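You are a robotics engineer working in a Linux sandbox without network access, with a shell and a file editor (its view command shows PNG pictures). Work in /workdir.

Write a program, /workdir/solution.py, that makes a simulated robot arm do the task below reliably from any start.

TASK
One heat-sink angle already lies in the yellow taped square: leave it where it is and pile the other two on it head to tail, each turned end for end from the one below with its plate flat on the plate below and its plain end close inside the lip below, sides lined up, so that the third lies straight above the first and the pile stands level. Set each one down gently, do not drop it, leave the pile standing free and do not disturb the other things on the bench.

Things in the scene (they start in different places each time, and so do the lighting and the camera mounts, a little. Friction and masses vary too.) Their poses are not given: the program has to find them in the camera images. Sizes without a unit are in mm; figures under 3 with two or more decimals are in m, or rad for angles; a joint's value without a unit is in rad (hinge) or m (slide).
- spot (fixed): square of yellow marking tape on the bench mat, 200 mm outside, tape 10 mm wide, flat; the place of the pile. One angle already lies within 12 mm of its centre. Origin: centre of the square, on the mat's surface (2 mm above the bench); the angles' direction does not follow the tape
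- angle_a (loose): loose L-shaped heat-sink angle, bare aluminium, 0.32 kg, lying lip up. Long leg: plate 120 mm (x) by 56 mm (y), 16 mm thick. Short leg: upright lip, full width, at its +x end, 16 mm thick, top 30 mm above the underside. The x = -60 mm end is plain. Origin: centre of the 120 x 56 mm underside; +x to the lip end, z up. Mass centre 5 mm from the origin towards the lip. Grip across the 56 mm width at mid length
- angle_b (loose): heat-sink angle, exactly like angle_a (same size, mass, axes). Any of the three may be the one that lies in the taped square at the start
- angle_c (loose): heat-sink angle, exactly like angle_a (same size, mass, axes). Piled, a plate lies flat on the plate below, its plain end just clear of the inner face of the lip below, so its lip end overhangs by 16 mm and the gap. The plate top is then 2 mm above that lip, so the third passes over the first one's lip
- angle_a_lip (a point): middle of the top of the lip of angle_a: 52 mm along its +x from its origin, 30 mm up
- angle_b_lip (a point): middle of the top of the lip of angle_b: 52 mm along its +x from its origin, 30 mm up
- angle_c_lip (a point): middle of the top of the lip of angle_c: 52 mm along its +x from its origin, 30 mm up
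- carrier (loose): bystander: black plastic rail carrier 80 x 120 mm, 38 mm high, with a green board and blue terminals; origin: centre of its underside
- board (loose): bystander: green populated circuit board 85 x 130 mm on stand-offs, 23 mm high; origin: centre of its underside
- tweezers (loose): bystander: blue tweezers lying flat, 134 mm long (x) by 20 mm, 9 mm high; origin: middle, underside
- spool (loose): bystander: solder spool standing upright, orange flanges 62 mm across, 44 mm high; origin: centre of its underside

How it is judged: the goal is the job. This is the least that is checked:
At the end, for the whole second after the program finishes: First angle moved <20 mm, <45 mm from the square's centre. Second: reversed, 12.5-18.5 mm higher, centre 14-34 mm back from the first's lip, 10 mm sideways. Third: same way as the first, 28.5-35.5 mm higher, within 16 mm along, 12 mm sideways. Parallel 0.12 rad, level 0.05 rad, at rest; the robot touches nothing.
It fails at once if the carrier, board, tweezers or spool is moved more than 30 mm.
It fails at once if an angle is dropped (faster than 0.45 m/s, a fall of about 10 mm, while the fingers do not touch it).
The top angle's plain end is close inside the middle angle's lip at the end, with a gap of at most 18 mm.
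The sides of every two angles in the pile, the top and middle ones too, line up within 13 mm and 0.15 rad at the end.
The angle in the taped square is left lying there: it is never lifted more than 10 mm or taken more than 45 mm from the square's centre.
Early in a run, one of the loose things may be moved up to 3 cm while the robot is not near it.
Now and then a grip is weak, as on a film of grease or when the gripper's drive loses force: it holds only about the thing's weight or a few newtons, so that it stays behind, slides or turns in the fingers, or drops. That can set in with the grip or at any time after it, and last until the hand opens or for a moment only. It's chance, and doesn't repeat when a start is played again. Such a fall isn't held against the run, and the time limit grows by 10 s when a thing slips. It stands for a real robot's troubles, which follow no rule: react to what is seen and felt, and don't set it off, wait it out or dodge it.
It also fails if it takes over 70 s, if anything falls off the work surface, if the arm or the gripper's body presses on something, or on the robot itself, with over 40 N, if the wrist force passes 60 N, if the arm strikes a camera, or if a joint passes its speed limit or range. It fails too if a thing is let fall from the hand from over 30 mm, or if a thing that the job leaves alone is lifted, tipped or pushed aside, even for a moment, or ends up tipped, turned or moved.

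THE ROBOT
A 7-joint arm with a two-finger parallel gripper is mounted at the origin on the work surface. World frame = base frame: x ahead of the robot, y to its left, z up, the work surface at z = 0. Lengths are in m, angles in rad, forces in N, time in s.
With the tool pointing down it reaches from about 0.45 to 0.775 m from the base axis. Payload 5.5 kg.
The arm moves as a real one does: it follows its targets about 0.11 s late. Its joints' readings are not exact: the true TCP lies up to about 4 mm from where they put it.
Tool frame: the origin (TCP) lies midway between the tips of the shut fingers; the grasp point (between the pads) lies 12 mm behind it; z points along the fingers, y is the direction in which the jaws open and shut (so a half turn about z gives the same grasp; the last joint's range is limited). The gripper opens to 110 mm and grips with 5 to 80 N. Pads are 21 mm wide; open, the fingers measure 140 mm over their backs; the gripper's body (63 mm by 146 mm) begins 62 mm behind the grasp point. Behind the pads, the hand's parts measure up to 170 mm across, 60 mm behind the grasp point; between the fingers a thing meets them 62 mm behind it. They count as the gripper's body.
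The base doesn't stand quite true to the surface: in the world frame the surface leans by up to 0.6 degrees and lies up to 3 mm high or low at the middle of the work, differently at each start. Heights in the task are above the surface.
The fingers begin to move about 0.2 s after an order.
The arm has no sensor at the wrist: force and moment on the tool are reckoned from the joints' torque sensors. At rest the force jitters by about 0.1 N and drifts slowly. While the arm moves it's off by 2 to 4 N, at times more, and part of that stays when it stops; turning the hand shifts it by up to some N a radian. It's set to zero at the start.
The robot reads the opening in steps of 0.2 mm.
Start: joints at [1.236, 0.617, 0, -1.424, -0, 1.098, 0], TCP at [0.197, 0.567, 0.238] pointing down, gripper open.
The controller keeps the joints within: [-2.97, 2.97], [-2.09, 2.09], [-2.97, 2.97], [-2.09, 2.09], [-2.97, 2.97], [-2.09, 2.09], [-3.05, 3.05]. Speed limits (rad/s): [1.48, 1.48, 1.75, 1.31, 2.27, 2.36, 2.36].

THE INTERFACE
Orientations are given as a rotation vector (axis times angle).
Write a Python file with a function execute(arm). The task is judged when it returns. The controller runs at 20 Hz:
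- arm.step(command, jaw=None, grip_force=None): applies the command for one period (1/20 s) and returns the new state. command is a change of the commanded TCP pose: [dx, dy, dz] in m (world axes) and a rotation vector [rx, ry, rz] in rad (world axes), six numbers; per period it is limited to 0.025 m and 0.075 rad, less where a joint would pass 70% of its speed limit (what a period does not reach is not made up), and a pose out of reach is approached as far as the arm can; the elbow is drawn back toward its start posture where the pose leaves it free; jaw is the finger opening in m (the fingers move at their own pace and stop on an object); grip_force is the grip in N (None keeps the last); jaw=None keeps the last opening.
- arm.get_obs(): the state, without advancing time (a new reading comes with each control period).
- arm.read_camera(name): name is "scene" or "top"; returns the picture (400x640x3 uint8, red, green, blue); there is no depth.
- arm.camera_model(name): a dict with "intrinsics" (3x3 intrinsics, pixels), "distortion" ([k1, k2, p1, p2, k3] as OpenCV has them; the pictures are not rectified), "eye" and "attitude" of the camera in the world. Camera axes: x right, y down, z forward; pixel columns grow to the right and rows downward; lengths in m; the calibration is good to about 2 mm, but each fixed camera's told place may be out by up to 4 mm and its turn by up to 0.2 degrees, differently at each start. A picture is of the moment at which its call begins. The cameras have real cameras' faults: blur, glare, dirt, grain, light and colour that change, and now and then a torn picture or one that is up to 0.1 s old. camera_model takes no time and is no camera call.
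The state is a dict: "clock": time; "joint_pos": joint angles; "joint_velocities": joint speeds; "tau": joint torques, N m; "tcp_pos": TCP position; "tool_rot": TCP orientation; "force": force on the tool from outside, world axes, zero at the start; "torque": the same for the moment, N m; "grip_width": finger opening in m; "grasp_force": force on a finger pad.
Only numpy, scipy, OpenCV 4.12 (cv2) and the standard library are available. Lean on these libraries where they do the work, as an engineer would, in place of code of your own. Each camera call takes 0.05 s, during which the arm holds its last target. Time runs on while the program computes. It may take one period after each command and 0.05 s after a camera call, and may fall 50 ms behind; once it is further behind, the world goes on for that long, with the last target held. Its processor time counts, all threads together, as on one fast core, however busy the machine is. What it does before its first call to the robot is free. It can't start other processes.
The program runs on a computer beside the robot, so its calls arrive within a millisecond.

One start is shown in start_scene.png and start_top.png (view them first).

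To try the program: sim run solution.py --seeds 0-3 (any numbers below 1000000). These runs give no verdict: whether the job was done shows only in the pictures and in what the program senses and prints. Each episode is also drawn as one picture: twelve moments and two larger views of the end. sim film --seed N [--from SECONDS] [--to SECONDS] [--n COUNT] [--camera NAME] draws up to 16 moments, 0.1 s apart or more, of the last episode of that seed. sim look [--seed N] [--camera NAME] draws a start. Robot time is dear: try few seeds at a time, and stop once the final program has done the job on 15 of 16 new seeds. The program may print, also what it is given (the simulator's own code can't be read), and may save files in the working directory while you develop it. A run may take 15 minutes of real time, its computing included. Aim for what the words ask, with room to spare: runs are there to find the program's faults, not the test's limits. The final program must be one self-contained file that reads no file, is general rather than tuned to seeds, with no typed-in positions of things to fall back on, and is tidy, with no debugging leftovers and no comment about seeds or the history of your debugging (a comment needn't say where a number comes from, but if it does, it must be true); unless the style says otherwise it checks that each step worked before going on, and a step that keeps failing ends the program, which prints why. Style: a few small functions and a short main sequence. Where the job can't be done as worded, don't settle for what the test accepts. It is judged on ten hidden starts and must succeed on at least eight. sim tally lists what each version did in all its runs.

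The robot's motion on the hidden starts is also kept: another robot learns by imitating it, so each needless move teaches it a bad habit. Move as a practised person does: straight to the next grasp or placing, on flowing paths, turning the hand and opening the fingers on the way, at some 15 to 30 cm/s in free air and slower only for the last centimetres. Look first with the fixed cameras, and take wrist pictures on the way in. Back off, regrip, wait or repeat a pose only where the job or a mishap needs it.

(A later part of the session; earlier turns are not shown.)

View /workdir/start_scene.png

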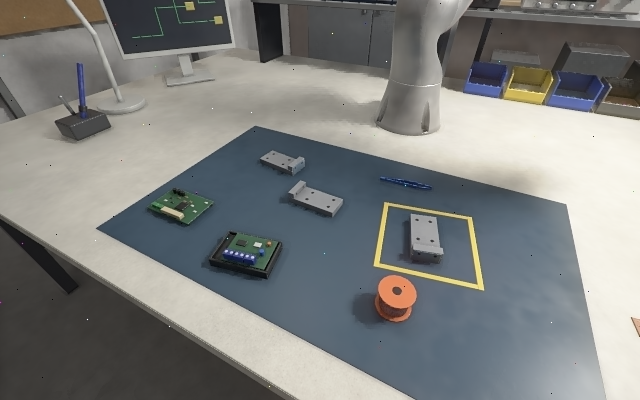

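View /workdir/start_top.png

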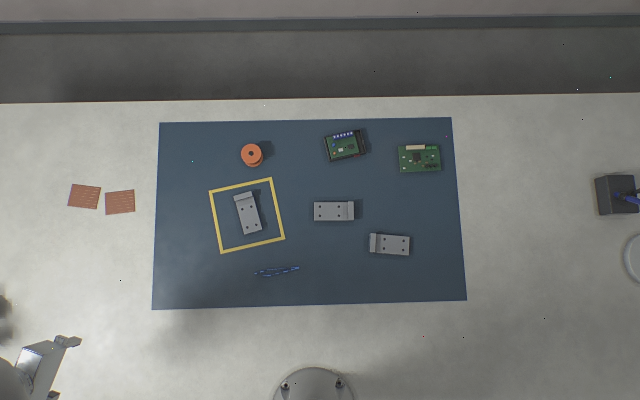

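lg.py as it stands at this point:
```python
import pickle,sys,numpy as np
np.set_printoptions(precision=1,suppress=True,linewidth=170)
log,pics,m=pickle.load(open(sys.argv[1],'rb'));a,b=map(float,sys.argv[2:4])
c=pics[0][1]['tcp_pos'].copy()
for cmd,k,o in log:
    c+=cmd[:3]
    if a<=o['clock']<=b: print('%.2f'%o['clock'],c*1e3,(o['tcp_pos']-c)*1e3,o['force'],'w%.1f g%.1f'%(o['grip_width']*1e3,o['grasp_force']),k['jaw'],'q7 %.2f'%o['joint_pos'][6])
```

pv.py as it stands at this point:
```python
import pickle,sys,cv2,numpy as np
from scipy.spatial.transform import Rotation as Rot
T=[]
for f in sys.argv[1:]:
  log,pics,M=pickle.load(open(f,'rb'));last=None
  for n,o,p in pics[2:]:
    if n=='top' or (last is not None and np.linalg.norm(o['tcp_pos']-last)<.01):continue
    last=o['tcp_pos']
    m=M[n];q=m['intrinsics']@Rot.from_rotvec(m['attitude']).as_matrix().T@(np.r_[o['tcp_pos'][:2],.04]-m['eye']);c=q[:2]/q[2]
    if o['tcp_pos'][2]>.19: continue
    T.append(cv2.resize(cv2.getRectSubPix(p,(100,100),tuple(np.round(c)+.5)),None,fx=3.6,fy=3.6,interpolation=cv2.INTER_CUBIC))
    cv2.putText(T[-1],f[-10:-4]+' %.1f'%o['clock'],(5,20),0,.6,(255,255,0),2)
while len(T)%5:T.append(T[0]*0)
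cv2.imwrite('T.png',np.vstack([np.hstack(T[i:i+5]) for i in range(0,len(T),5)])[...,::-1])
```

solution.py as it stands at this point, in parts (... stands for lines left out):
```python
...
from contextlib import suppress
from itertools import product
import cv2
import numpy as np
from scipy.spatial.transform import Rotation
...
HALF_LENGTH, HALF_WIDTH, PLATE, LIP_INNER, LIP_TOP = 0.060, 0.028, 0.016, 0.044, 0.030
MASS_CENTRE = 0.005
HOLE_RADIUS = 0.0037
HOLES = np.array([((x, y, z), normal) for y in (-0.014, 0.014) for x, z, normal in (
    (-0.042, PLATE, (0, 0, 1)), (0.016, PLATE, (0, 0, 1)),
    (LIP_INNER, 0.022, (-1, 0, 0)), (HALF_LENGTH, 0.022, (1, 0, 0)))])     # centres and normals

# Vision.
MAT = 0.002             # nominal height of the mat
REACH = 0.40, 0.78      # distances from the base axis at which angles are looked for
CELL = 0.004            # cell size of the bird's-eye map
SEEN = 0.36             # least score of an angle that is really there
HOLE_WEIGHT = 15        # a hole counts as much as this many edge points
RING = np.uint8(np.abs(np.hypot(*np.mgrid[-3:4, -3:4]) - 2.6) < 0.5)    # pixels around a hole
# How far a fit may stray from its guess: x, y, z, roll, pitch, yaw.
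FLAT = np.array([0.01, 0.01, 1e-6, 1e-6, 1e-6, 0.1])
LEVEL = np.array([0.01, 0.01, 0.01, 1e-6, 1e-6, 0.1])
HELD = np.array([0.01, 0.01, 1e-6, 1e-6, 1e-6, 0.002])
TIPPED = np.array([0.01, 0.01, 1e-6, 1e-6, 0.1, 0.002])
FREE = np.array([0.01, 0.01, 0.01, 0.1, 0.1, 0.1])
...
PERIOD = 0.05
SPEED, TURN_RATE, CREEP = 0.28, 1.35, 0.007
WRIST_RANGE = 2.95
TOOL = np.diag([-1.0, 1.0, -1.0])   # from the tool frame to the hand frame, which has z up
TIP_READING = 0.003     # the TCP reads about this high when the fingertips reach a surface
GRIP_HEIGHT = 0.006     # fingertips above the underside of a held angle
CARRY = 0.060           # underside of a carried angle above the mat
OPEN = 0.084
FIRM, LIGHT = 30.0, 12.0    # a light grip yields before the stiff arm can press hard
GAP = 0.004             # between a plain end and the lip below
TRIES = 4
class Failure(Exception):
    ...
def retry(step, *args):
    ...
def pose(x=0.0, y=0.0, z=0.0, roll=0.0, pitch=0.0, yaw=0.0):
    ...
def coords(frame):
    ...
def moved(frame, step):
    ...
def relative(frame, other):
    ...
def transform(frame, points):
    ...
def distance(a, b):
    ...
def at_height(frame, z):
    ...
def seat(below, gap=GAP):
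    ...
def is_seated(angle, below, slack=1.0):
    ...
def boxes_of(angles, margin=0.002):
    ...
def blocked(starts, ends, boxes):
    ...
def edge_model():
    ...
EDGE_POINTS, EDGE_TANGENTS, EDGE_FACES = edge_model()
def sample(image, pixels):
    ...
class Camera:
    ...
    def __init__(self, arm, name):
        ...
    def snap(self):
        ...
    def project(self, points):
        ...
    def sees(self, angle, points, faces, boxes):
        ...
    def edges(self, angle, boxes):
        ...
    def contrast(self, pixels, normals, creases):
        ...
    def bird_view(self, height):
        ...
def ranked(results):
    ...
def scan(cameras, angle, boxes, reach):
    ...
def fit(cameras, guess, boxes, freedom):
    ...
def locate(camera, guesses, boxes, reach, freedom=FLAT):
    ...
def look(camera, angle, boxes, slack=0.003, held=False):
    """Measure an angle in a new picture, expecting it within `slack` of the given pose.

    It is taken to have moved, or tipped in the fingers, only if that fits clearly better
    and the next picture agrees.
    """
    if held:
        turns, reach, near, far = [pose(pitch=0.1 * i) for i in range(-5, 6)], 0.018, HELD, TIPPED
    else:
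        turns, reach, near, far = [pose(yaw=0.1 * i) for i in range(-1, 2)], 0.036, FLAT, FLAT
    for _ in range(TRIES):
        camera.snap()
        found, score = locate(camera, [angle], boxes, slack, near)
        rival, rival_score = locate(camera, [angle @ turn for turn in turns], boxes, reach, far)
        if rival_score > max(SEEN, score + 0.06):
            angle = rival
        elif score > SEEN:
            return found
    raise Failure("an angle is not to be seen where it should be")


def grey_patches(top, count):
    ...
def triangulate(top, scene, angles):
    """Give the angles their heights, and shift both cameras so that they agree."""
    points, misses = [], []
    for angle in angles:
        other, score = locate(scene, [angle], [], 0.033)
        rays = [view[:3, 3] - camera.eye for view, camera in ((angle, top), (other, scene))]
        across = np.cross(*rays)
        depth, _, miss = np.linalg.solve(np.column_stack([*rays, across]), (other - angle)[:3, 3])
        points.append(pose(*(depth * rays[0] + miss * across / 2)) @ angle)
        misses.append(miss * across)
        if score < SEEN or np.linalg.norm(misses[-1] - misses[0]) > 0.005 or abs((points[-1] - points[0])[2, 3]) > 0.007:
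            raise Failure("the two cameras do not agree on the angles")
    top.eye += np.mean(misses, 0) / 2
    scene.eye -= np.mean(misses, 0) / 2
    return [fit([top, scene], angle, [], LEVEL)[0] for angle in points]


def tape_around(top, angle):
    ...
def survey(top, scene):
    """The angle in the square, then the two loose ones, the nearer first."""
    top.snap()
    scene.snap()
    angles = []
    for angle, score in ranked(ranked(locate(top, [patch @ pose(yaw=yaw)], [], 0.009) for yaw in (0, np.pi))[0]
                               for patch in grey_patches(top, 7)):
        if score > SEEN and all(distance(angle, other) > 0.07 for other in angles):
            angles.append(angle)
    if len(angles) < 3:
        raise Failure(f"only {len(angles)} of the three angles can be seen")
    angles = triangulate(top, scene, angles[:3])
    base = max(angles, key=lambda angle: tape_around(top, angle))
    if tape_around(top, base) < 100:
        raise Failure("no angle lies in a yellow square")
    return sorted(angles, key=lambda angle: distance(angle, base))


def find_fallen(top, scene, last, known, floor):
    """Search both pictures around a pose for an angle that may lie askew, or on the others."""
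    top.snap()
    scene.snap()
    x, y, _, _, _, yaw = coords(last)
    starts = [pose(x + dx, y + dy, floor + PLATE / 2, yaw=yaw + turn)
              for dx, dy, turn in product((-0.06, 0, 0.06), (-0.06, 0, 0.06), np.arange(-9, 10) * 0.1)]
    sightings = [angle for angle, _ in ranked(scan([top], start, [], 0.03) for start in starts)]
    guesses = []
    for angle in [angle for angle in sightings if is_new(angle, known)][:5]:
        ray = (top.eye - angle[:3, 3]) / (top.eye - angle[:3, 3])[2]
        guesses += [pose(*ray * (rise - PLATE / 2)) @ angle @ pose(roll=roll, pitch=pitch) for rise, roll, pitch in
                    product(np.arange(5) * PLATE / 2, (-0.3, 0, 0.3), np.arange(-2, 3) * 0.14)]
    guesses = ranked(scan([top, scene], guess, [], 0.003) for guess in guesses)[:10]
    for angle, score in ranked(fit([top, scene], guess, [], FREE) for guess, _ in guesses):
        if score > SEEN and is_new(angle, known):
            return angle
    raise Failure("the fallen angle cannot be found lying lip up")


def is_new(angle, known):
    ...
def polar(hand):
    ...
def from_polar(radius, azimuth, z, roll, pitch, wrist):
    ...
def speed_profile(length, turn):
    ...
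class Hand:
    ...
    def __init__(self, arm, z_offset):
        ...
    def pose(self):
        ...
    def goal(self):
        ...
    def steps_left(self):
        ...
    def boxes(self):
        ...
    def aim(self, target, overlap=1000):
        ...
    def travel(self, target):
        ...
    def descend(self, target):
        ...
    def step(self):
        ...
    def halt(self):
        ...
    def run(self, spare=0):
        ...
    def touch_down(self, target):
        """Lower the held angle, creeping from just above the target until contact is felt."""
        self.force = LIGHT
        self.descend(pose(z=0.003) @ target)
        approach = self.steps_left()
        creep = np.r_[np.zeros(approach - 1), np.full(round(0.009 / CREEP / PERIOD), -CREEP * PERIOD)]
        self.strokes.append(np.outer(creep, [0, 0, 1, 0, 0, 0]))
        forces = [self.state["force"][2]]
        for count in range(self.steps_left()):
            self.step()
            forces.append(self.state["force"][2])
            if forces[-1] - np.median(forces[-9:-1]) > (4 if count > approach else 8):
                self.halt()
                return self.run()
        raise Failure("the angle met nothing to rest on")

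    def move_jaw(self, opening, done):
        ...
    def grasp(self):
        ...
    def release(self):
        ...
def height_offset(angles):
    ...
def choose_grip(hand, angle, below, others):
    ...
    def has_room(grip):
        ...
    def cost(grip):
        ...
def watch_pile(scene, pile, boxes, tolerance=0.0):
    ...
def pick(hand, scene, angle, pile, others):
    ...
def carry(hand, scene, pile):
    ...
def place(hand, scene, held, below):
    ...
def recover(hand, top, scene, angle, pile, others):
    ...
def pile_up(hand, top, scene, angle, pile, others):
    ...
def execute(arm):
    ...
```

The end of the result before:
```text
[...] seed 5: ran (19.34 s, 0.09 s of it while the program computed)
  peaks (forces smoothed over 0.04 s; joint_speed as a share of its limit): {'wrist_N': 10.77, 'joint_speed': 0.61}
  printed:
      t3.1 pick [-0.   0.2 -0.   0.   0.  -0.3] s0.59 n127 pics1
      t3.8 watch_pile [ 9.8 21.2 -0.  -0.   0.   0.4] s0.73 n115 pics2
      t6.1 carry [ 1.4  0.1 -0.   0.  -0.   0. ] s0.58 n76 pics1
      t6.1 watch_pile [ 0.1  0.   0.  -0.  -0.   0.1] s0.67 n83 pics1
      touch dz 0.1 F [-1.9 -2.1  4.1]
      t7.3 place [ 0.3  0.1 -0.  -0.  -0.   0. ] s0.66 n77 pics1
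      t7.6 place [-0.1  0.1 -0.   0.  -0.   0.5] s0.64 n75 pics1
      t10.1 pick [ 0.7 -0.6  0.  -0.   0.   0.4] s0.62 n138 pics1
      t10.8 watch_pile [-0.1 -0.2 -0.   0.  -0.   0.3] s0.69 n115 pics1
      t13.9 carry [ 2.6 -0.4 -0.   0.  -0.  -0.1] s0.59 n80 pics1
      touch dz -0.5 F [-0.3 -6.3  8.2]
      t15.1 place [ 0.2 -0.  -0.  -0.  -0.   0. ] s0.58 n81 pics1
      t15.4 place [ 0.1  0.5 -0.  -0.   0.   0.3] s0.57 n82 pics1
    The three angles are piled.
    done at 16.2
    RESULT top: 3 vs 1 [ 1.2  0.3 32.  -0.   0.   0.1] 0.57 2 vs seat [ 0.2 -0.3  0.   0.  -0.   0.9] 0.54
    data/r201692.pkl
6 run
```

```bash
cd /workdir; python3 lg.py data/r388199.pkl 6 7.4; python3 lg.py data/r388199.pkl 14.3 15.3;python3 pv.py data/r331244.pkl data/r388199.pkl data/r217816.pkl
```

View /workdir/T.png

```text
6.01 [590.3 225.1  76.2] [-0.1 -0.6 -0.2] [-0.4  1.  -4.4] w55.8 g30.0 0.0 q7 -0.90
6.06 [590.3 225.1  76.2] [-0.1 -0.2 -0.2] [-0.5  0.4 -4.3] w55.8 g30.0 0.0 q7 -0.90
6.21 [590.1 225.3  76.1] [ 0.1 -0.3  0. ] [-0.   0.  -4.6] w55.9 g12.0 0.0 q7 -0.90
6.26 [589.  226.4  74.7] [ 1.1 -1.2  1.3] [ 0.2 -0.4 -4.3] w55.9 g12.0 0.0 q7 -0.90
6.31 [587.9 227.5  71.4] [ 1.8 -1.8  3.9] [ 0.2  0.  -2.6] w55.9 g12.0 0.0 q7 -0.90
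6.36 [587.7 227.7  66.1] [ 1.2 -1.2  7.5] [ 0.2 -0.1 -1.2] w55.9 g12.0 0.0 q7 -0.89
6.41 [587.7 227.7  59.3] [ 0.6 -0.5 10.9] [-0.7 -0.1  1.2] w55.8 g12.0 0.0 q7 -0.89
6.46 [587.7 227.7  52.1] [ 0.3 -0.2 12.8] [-1.   0.7 -1.4] w55.8 g12.0 0.0 q7 -0.89
6.51 [587.7 227.7  45.4] [ 0.1 -0.1 13.3] [-0.9  0.5 -2.5] w55.8 g12.0 0.0 q7 -0.89
6.56 [587.7 227.7  40. ] [-0.  -0.  11.9] [-1.2  0.5 -4. ] w55.8 g12.0 0.0 q7 -0.89
6.61 [587.7 227.7  36.7] [-0.1 -0.   9.1] [-0.7  0.3 -4.8] w55.8 g12.0 0.0 q7 -0.89
6.66 [587.7 227.7  35.4] [-0.2 -0.1  5.5] [-0.1  1.4 -5. ] w55.8 g12.0 0.0 q7 -0.89
6.71 [587.7 227.7  34.9] [-0.3 -0.1  2.8] [ 0.2  1.2 -5. ] w55.8 g12.0 0.0 q7 -0.89
6.76 [587.7 227.7  34.5] [-0.3 -0.1  1.4] [-6.8 -1.  21.6] w55.8 g12.0 0.0 q7 -0.89
6.81 [587.7 227.7  35.9] [-0.   0.  -0.3] [-6.5 -1.1 23.6] w55.8 g12.0 0.0 q7 -0.89
6.86 [587.7 227.7  35.9] [ 0.1  0.  -0.1] [-2.7  0.4  5.9] w55.8 g12.0 0.0 q7 -0.89
6.96 [587.7 227.7  35.9] [ 0.   0.  -0.1] [-1.2  1.  -1.4] w55.8 g12.0 0.084 q7 -0.89
7.01 [587.7 227.7  35.9] [-0.  -0.  -0.1] [-1.2  1.  -1.6] w55.8 g12.0 0.084 q7 -0.89
7.06 [587.7 227.7  35.9] [-0.  -0.  -0.1] [-1.2  1.  -1.7] w55.8 g12.0 0.084 q7 -0.88
7.11 [587.7 227.7  35.9] [-0.  -0.  -0.1] [-1.3  1.1 -1.7] w55.8 g12.0 0.084 q7 -0.88
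7.16 [587.7 227.7  35.9] [-0. -0. -0.] [-1.5  1.   0. ] w64.9 g0.0 0.084 q7 -0.88
7.21 [587.7 227.7  35.9] [-0. -0. -0.] [-1.5  1.  -0.1] w77.1 g0.0 0.084 q7 -0.88
7.31 [587.7 227.7  36.1] [-0.  -0.  -0.2] [-1.4  1.  -0.2] w83.1 g0.0 0.084 q7 -0.88
7.36 [587.7 227.7  37.6] [-0.  -0.  -1.6] [-1.4  1.  -0.8] w83.8 g0.0 0.084 q7 -0.88
14.31 [578.1 199.4  49.8] [-0.2 -0.1  0.7] [ -3.4 -12.4  -2.3] w55.9 g12.0 0.0 q7 2.05
14.36 [578.1 199.4  49.5] [-0.1 -0.   0.6] [ -3.1 -12.5  -2.2] w55.9 g12.0 0.0 q7 2.05
14.41 [578.1 199.4  49.1] [-0.1 -0.   0.6] [ -2.8 -13.   -2. ] w55.9 g12.0 0.0 q7 2.06
14.46 [578.1 199.4  48.8] [-0.1 -0.   0.6] [ -3.  -13.2  -2.3] w55.9 g12.0 0.0 q7 2.06
14.51 [578.1 199.4  48.4] [-0.1 -0.   0.6] [ -3.  -13.1  -1.8] w55.9 g12.0 0.0 q7 2.06
14.56 [578.1 199.4  48.1] [-0.1 -0.   0.6] [ -3.5 -13.2  -2.4] w55.9 g12.0 0.0 q7 2.07
14.61 [578.1 199.4  47.7] [-0.1 -0.   0.6] [ -3.1 -13.5  -1.2] w55.9 g12.0 0.0 q7 2.07
14.66 [578.1 199.4  47.4] [-0.1 -0.   0.6] [ -3.1 -13.4  -0.6] w55.9 g12.0 0.0 q7 2.07
14.71 [578.1 199.4  47. ] [-0.1 -0.   0.7] [ -3.5 -13.2  -0.4] w55.9 g12.0 0.0 q7 2.07
14.76 [578.1 199.4  46.7] [-0.  -0.   0.8] [ -5.4 -14.2  10.3] w55.9 g12.0 0.0 q7 2.08
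14.81 [578.1 199.4  47.4] [ 0.  -0.  -0.2] [ -4.8 -14.   11. ] w55.9 g12.0 0.0 q7 2.08
14.86 [578.1 199.4  47.4] [ 0.  -0.  -0.1] [ -4.  -13.6   4.9] w55.9 g12.0 0.0 q7 2.08
14.96 [578.1 199.4  47.4] [ 0. -0. -0.] [ -2.5 -13.   -0.3] w55.9 g12.0 0.084 q7 2.09
15.01 [578.1 199.4  47.4] [ 0. -0. -0.] [ -2.4 -13.   -0.3] w55.9 g12.0 0.084 q7 2.09
15.06 [578.1 199.4  47.4] [ 0. -0. -0.] [ -2.4 -13.   -0.2] w55.9 g12.0 0.084 q7 2.09
15.11 [578.1 199.4  47.4] [ 0. -0. -0.] [ -2.4 -13.    0. ] w55.9 g12.0 0.084 q7 2.09
15.16 [578.1 199.4  47.4] [ 0. -0. -0.] [ -3.1 -13.    0.2] w65.1 g0.0 0.084 q7 2.10
15.21 [578.1 199.4  47.4] [-0. -0. -0.] [ -3.1 -13.    0.4] w77.1 g0.0 0.084 q7 2.10
```

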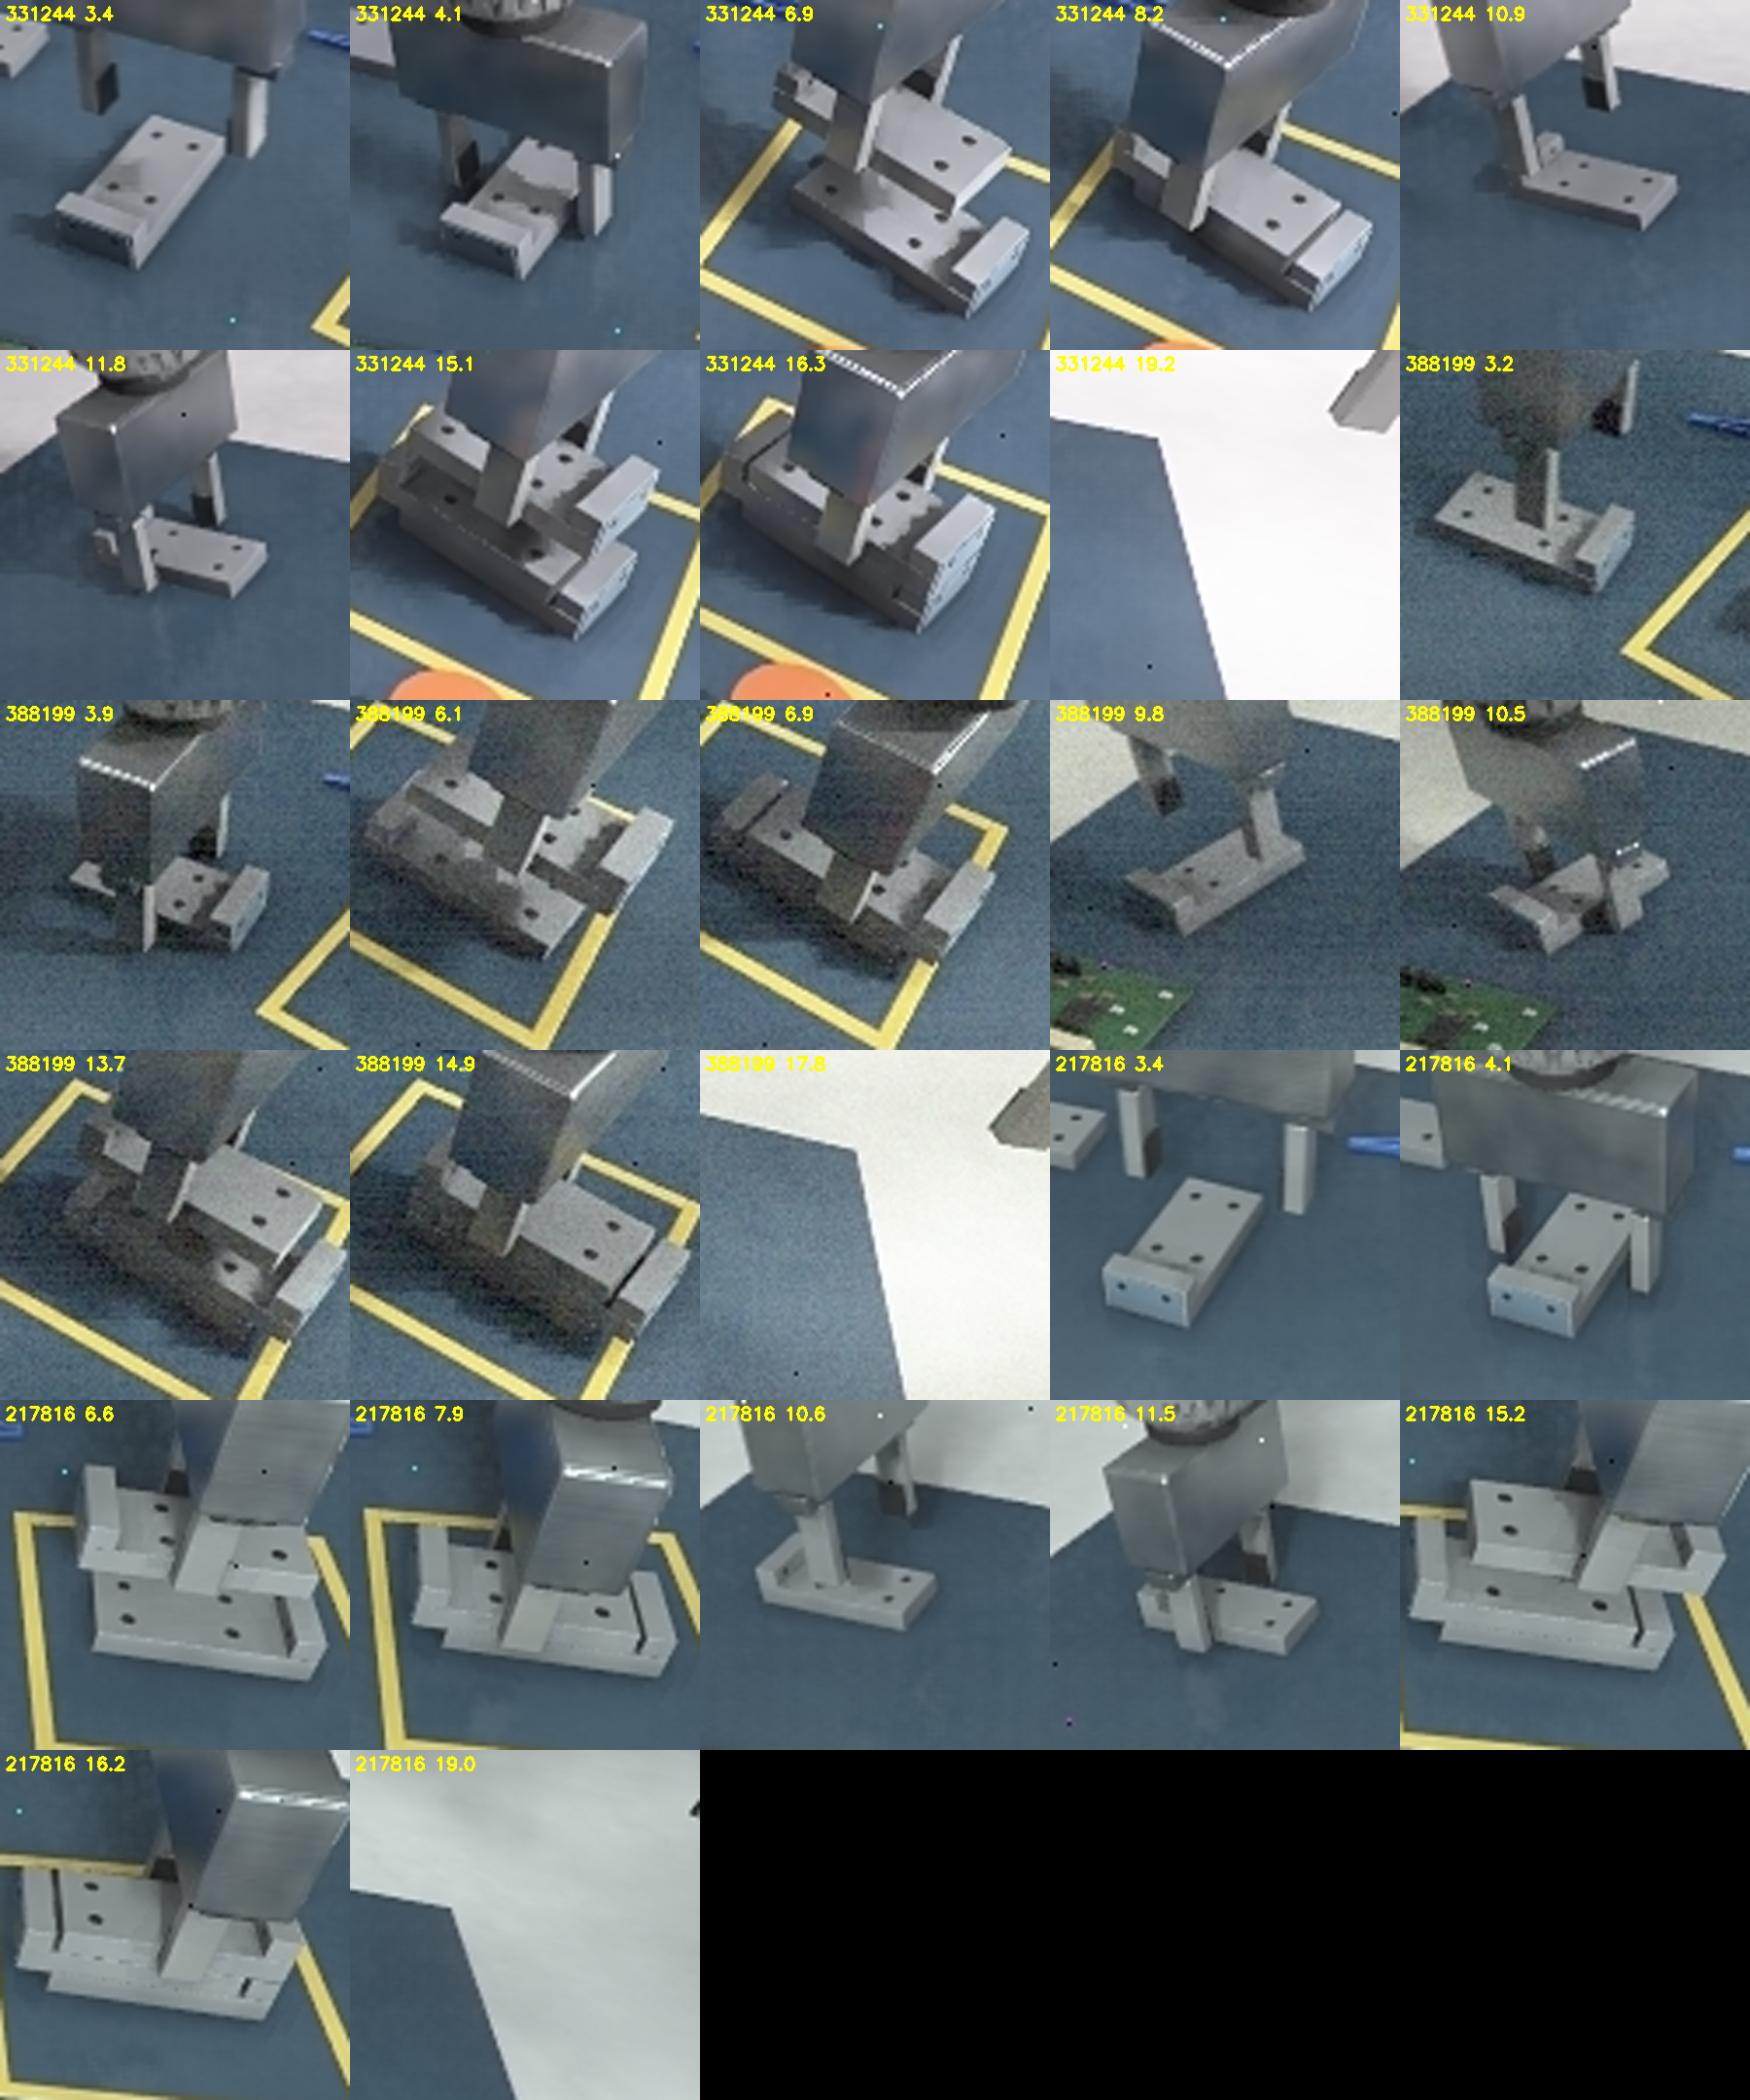

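```bash
cd /workdir; python3 - <<'E'
s=open('solution.py').read()
def sub(a,b):
    global s
    assert a in s,a
    s=s.replace(a,b)
sub("SEEN = 0.36             # least score of an angle that is really there","SEEN, SURE = 0.30, 0.40  # least score of an angle where it is expected, and anywhere else")
sub('''        if rival_score > max(SEEN, score + 0.06):
            angle = rival
        elif score > SEEN:
            return found
''','''        if rival_score > max(SURE, score + 0.06):
            angle = rival
        elif score > SEEN and distance(found, angle) < slack + 0.003:
            return found
        elif score > SURE:
            angle = found
''')
sub("if score < SEEN or np","if score < SURE or np")
sub("if score > SEEN and all(","if score > SURE and all(")
sub("if score > SEEN and is_new","if score > SURE and is_new")
sub('''                return self.run()
        raise Failure("the angle met nothing to rest on")
''','''                break
        self.run()
''')
sub("creeping from just above the target until contact is felt.","creeping from just above the target until contact is felt.\n\n        In a weak grip the angle may slide without being felt, so the creep is short.\n        ")
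sub("pose(z=0.003) @ target","pose(z=0.0025) @ target")
sub("round(0.009 / CREEP","round(0.008 / CREEP")
open('solution.py','w').write(s)
E
cat solution.py dbg.py rec.py > dev.py; sim run dev.py --seeds 6-17 | grep -v drawn > o.txt; grep -E "^seed|peaks|Mishap|Stopped|RESULT|FAILED|fallen|touch|Error|data/|pics[2-9]| s0.[0-3]" o.txt
python3 - <<'E'
import glob,pickle,numpy as np
from scipy.spatial.transform import Rotation as R
for f in glob.glob('data/r*.pkl'):
    log,_,_=pickle.load(open(f,'rb'));d=[];q=[]
    for c,k,o in log:
        m=R.from_rotvec(o['tool_rot']).as_matrix();w=np.arctan2(*o['tcp_pos'][1::-1])-np.arctan2(-m[1,0],-m[0,0]);d.append((o['joint_pos'][6]-w+np.pi)%(2*np.pi)-np.pi);q.append(o['joint_pos'])
    print(f,'%.2f'%np.abs(d).max(),np.abs(q).max(0).round(2))
E
```

```text
seed 6: ran (20.45 s, 0.05 s of it while the program computed)
  peaks (forces smoothed over 0.04 s; joint_speed as a share of its limit): {'wrist_N': 23.07, 'joint_speed': 0.35}
      touch dz 4.2 F [ 0.5 -3.6 -3.9]
      t7.5 place [ 8.4 -2.3  0.  -0.  -0.  -0.1] s0.61 n83 pics2
      touch dz -1.5 F [-1.1 -3.   7.5]
      t11.4 pick [  4.8 -19.    0.   -0.   -0.    0.5] s0.41 n120 pics3
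      touch dz 0.9 F [-0.5 -4.2  5.6]
    RESULT top: 3 vs 1 [-0.9 -0.4 32.   0.   0.  -0.5] 0.63 2 vs seat [ 1.7  0.6 -0.  -0.  -0.  -0.4] 0.67
    data/r385165.pkl
seed 7: ran (22.17 s, 0.07 s of it while the program computed)
  peaks (forces smoothed over 0.04 s; joint_speed as a share of its limit): {'wrist_N': 7.9, 'joint_speed': 0.57}
      t4.1 watch_pile [22.9  7.3 -0.   0.   0.  -0.3] s0.60 n137 pics2
      touch dz 0.6 F [-0.4 -2.6  5.9]
      touch dz 2.7 F [-3.   0.3 -2. ]
      touch dz -0.8 F [-5.2  0.2  3.9]
    RESULT top: 3 vs 1 [ 1.3 -0.5 32.   0.  -0.  -0.2] 0.59 2 vs seat [ 0.8 -0.6 -0.  -0.   0.   0.2] 0.59
    data/r404147.pkl
seed 8: ran (19.09 s, 0.09 s of it while the program computed)
  peaks (forces smoothed over 0.04 s; joint_speed as a share of its limit): {'wrist_N': 18.52, 'joint_speed': 0.29}
      touch dz 6.0 F [-1.7  6.3 -4.4]
      t9.9 pick [-7.5 16.1  0.  -0.  -0.  -0.1] s0.58 n122 pics2
      touch dz 1.7 F [-2.6  5.5  3.6]
    RESULT top: 3 vs 1 [-4.6 -0.  32.   0.   0.  -0.5] 0.72 2 vs seat [ 3.5 -1.8 -0.  -0.  -0.   1.1] 0.65
    data/r113756.pkl
seed 9: ran (19.19 s, 0.09 s of it while the program computed)
  peaks (forces smoothed over 0.04 s; joint_speed as a share of its limit): {'wrist_N': 14.08, 'joint_speed': 0.39}
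      t3.2 pick [-14.4 -18.7  -0.   -0.    0.   -0.3] s0.61 n119 pics2
      touch dz -1.6 F [-1.3  1.3  6.1]
      touch dz 0.5 F [-1.7  1.6  5.8]
    RESULT top: 3 vs 1 [ 1.5 -1.1 32.  -0.   0.  -0.4] 0.74 2 vs seat [ 0.1  2.1 -0.   0.  -0.  -0.3] 0.49
    data/r193018.pkl
seed 10: ran (19.22 s, 0.12 s of it while the program computed)
  peaks (forces smoothed over 0.04 s; joint_speed as a share of its limit): {'wrist_N': 9.15, 'joint_speed': 0.37}
      t3.9 watch_pile [-10.2  14.2   0.    0.    0.    0.1] s0.66 n141 pics2
      touch dz -0.0 F [-1.1  0.7  4.4]
      touch dz -0.4 F [-0.7  1.4  4.1]
    RESULT top: 3 vs 1 [-0.3 -0.8 32.   0.   0.  -0.3] 0.65 2 vs seat [ 1.7  2.4 -0.  -0.  -0.  -2. ] 0.68
    data/r349015.pkl
seed 11: ran (19.76 s, 0.06 s of it while the program computed)
  peaks (forces smoothed over 0.04 s; joint_speed as a share of its limit): {'wrist_N': 9.87, 'joint_speed': 0.58}
      t4.1 watch_pile [20.8  5.5 -0.  -0.   0.  -0.1] s0.73 n115 pics2
      touch dz 0.3 F [-0.2 -0.6  4.5]
      touch dz 0.2 F [-1.2  3.3  6.2]
    RESULT top: 3 vs 1 [ 0.5 -0.6 32.  -0.  -0.  -0.2] 0.72 2 vs seat [ 0.5 -1.5 -0.   0.   0.   1.6] 0.51
    data/r259300.pkl
seed 12: ran (21.11 s, 0.06 s of it while the program computed)
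  peaks (forces smoothed over 0.04 s; joint_speed as a share of its limit): {'wrist_N': 9.64, 'joint_speed': 0.56}
      touch dz -0.1 F [1.2 0.3 4.2]
      t11.0 pick [-8.2 20.  -0.   0.  -0.  -0.1] s0.56 n121 pics2
      touch dz 2.1 F [-2.3  0.2  0.8]
      touch dz -0.4 F [-2.2  0.3  5.4]
    RESULT top: 3 vs 1 [-0.3 -0.6 32.  -0.   0.  -0.7] 0.61 2 vs seat [ 1.3  1.4  0.   0.  -0.  -2.3] 0.41
    data/r97067.pkl
seed 13: ran (33.86 s, 0.11 s of it while the program computed)
  peaks (forces smoothed over 0.04 s; joint_speed as a share of its limit): {'wrist_N': 19.6, 'joint_speed': 0.6}
      touch dz 0.7 F [ 5.9 -1.6  7. ]
      t7.2 place [  5.   -9.6  -0.    0.  -10.8  -0. ] s0.61 n59 pics2
      touch dz 3.1 F [ 7.5 -0.5  3. ]
      t8.6 place [-2.2  8.  -0.   0.  -0.  -0. ] s0.60 n81 pics2
      touch dz -0.3 F [ 6.  -2.1  7.7]
      t9.7 place [  4.9  -8.3  -0.   -0.  -11.2   0. ] s0.63 n57 pics2
      touch dz 0.8 F [ 5.1 -0.3  5.9]
      t11.3 place [-2.5  8.1 -0.   0.  -0.  -0. ] s0.71 n86 pics2
    Mishap: the angle does not come to lie on the one below.
      touch dz 3.0 F [5.2 1.5 4.9]
      touch dz 0.3 F [ 4.6 -1.3  5.2]
      t18.6 place [  4.9  -9.6  -0.    0.  -10.9  -0. ] s0.62 n59 pics2
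      touch dz 0.2 F [ 5.4 -1.6  7.1]
      t20.3 place [-1.9  8.3 -0.  -0.  -0.9  0. ] s0.71 n70 pics3
      touch dz 0.2 F [ 6.3 -0.3  2.7]
      t24.3 pick [ 14.5 -18.8  -0.   -0.    0.   -0.1] s0.53 n138 pics2
      touch dz 0.1 F [ 5.8 -1.1  4.8]
    RESULT top: 3 vs 1 [ 2.5  0.4 32.   0.  -0.  -0.6] 0.53 2 vs seat [-1.6  1.4 -0.  -0.  -0.  -1.4] 0.42
    data/r286388.pkl
seed 14: ran (18.5 s)
  peaks (forces smoothed over 0.04 s; joint_speed as a share of its limit): {'wrist_N': 19.35, 'joint_speed': 0.29}
      t3.9 watch_pile [-14.5   4.7   0.   -0.    0.   -0.1] s0.66 n120 pics2
      touch dz 4.1 F [-0.8  0.9 -4.5]
      touch dz -0.4 F [-0.2  1.8  1.6]
    RESULT top: 3 vs 1 [-1.4  1.6 32.   0.   0.  -0.2] 0.62 2 vs seat [ 2.5 -2.2 -0.  -0.   0.   0.4] 0.70
    data/r195095.pkl
seed 15: ran (18.9 s)
  peaks (forces smoothed over 0.04 s; joint_speed as a share of its limit): {'wrist_N': 14.16, 'joint_speed': 0.58}
      t3.8 watch_pile [ 20.3 -17.3  -0.   -0.    0.    0. ] s0.59 n143 pics2
      touch dz -0.3 F [-1.7  0.1  5.6]
      touch dz -1.7 F [-2.6 -3.7  9.1]
    RESULT top: 3 vs 1 [-0.3  2.7 32.   0.   0.   0.2] 0.73 2 vs seat [ 0.6 -4.3 -0.   0.  -0.   3.1] 0.46
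    data/r267913.pkl
seed 16: ran (20.18 s, 0.13 s of it while the program computed)
  peaks (forces smoothed over 0.04 s; joint_speed as a share of its limit): {'wrist_N': 19.12, 'joint_speed': 0.58}
      touch dz -0.2 F [-5.3  4.5 10.8]
      t10.4 pick [-29.8   4.7  -0.   -0.   -0.    0.1] s0.51 n119 pics2
      touch dz 0.3 F [-0.7 -0.8  5.7]
    RESULT top: 3 vs 1 [ 0.6 -0.8 32.   0.   0.  -0.5] 0.61 2 vs seat [ 0.8  1.4 -0.  -0.  -0.  -0.1] 0.65
    data/r395180.pkl
seed 17: ran (20.52 s, 0.07 s of it while the program computed)
  peaks (forces smoothed over 0.04 s; joint_speed as a share of its limit): {'wrist_N': 9.18, 'joint_speed': 0.6}
      t3.4 pick [ 9.6 20.2  0.  -0.   0.  -0. ] s0.53 n134 pics2
      t7.1 carry [ 5.6  2.5  0.   0.   0.  -0. ] s0.38 n77 pics1
      touch dz 1.1 F [-1.   0.1  1.4]
      touch dz -0.4 F [ 0.3 -3.   6.8]
    RESULT top: 3 vs 1 [ 2.5 -1.  32.  -0.   0.   0. ] 0.74 2 vs seat [ 0.1 -1.4  0.   0.  -0.   3.1] 0.29
    data/r201737.pkl
data/r388199.pkl 0.24 [1.24 1.01 0.34 1.6  0.36 1.1  2.25]
data/r193018.pkl 0.23 [1.24 0.97 0.27 1.82 0.3  1.1  1.68]
data/r195095.pkl 0.27 [1.24 0.94 0.35 1.64 0.37 1.1  1.28]
data/r331244.pkl 0.29 [1.24 0.98 0.43 1.69 0.44 1.1  2.19]
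data/r404147.pkl 0.34 [1.24 1.   0.53 1.67 0.55 1.1  2.66]
data/r395180.pkl 0.35 [1.24 0.93 0.47 1.77 0.5  1.1  1.56]
data/r267913.pkl 0.27 [1.24 0.93 0.36 1.63 0.39 1.1  1.67]
data/r286388.pkl 0.42 [1.24 0.99 0.35 1.7  0.36 1.1  2.57]
data/r201737.pkl 0.33 [1.24 0.98 0.46 1.79 0.49 1.1  2.01]
data/r385165.pkl 0.29 [1.24 0.96 0.4  1.81 0.42 1.1  1.44]
data/r201692.pkl 0.27 [1.24 1.   0.39 1.78 0.41 1.1  2.08]
data/r128652.pkl 0.29 [1.24 0.92 0.36 1.68 0.39 1.1  2.78]
data/r249085.pkl 0.21 [1.24 0.95 0.24 1.8  0.27 1.1  1.78]
data/r113756.pkl 0.33 [1.24 0.92 0.39 1.75 0.42 1.1  1.22]
data/r217816.pkl 0.34 [1.24 0.94 0.47 1.68 0.49 1.1  1.67]
data/r349015.pkl 0.30 [1.24 0.94 0.39 1.65 0.41 1.1  1.28]
data/r97067.pkl 0.33 [1.24 0.99 0.43 1.68 0.46 1.1  2.24]
data/r259300.pkl 0.36 [1.24 0.99 0.43 1.7  0.47 1.1  1.9 ]
```

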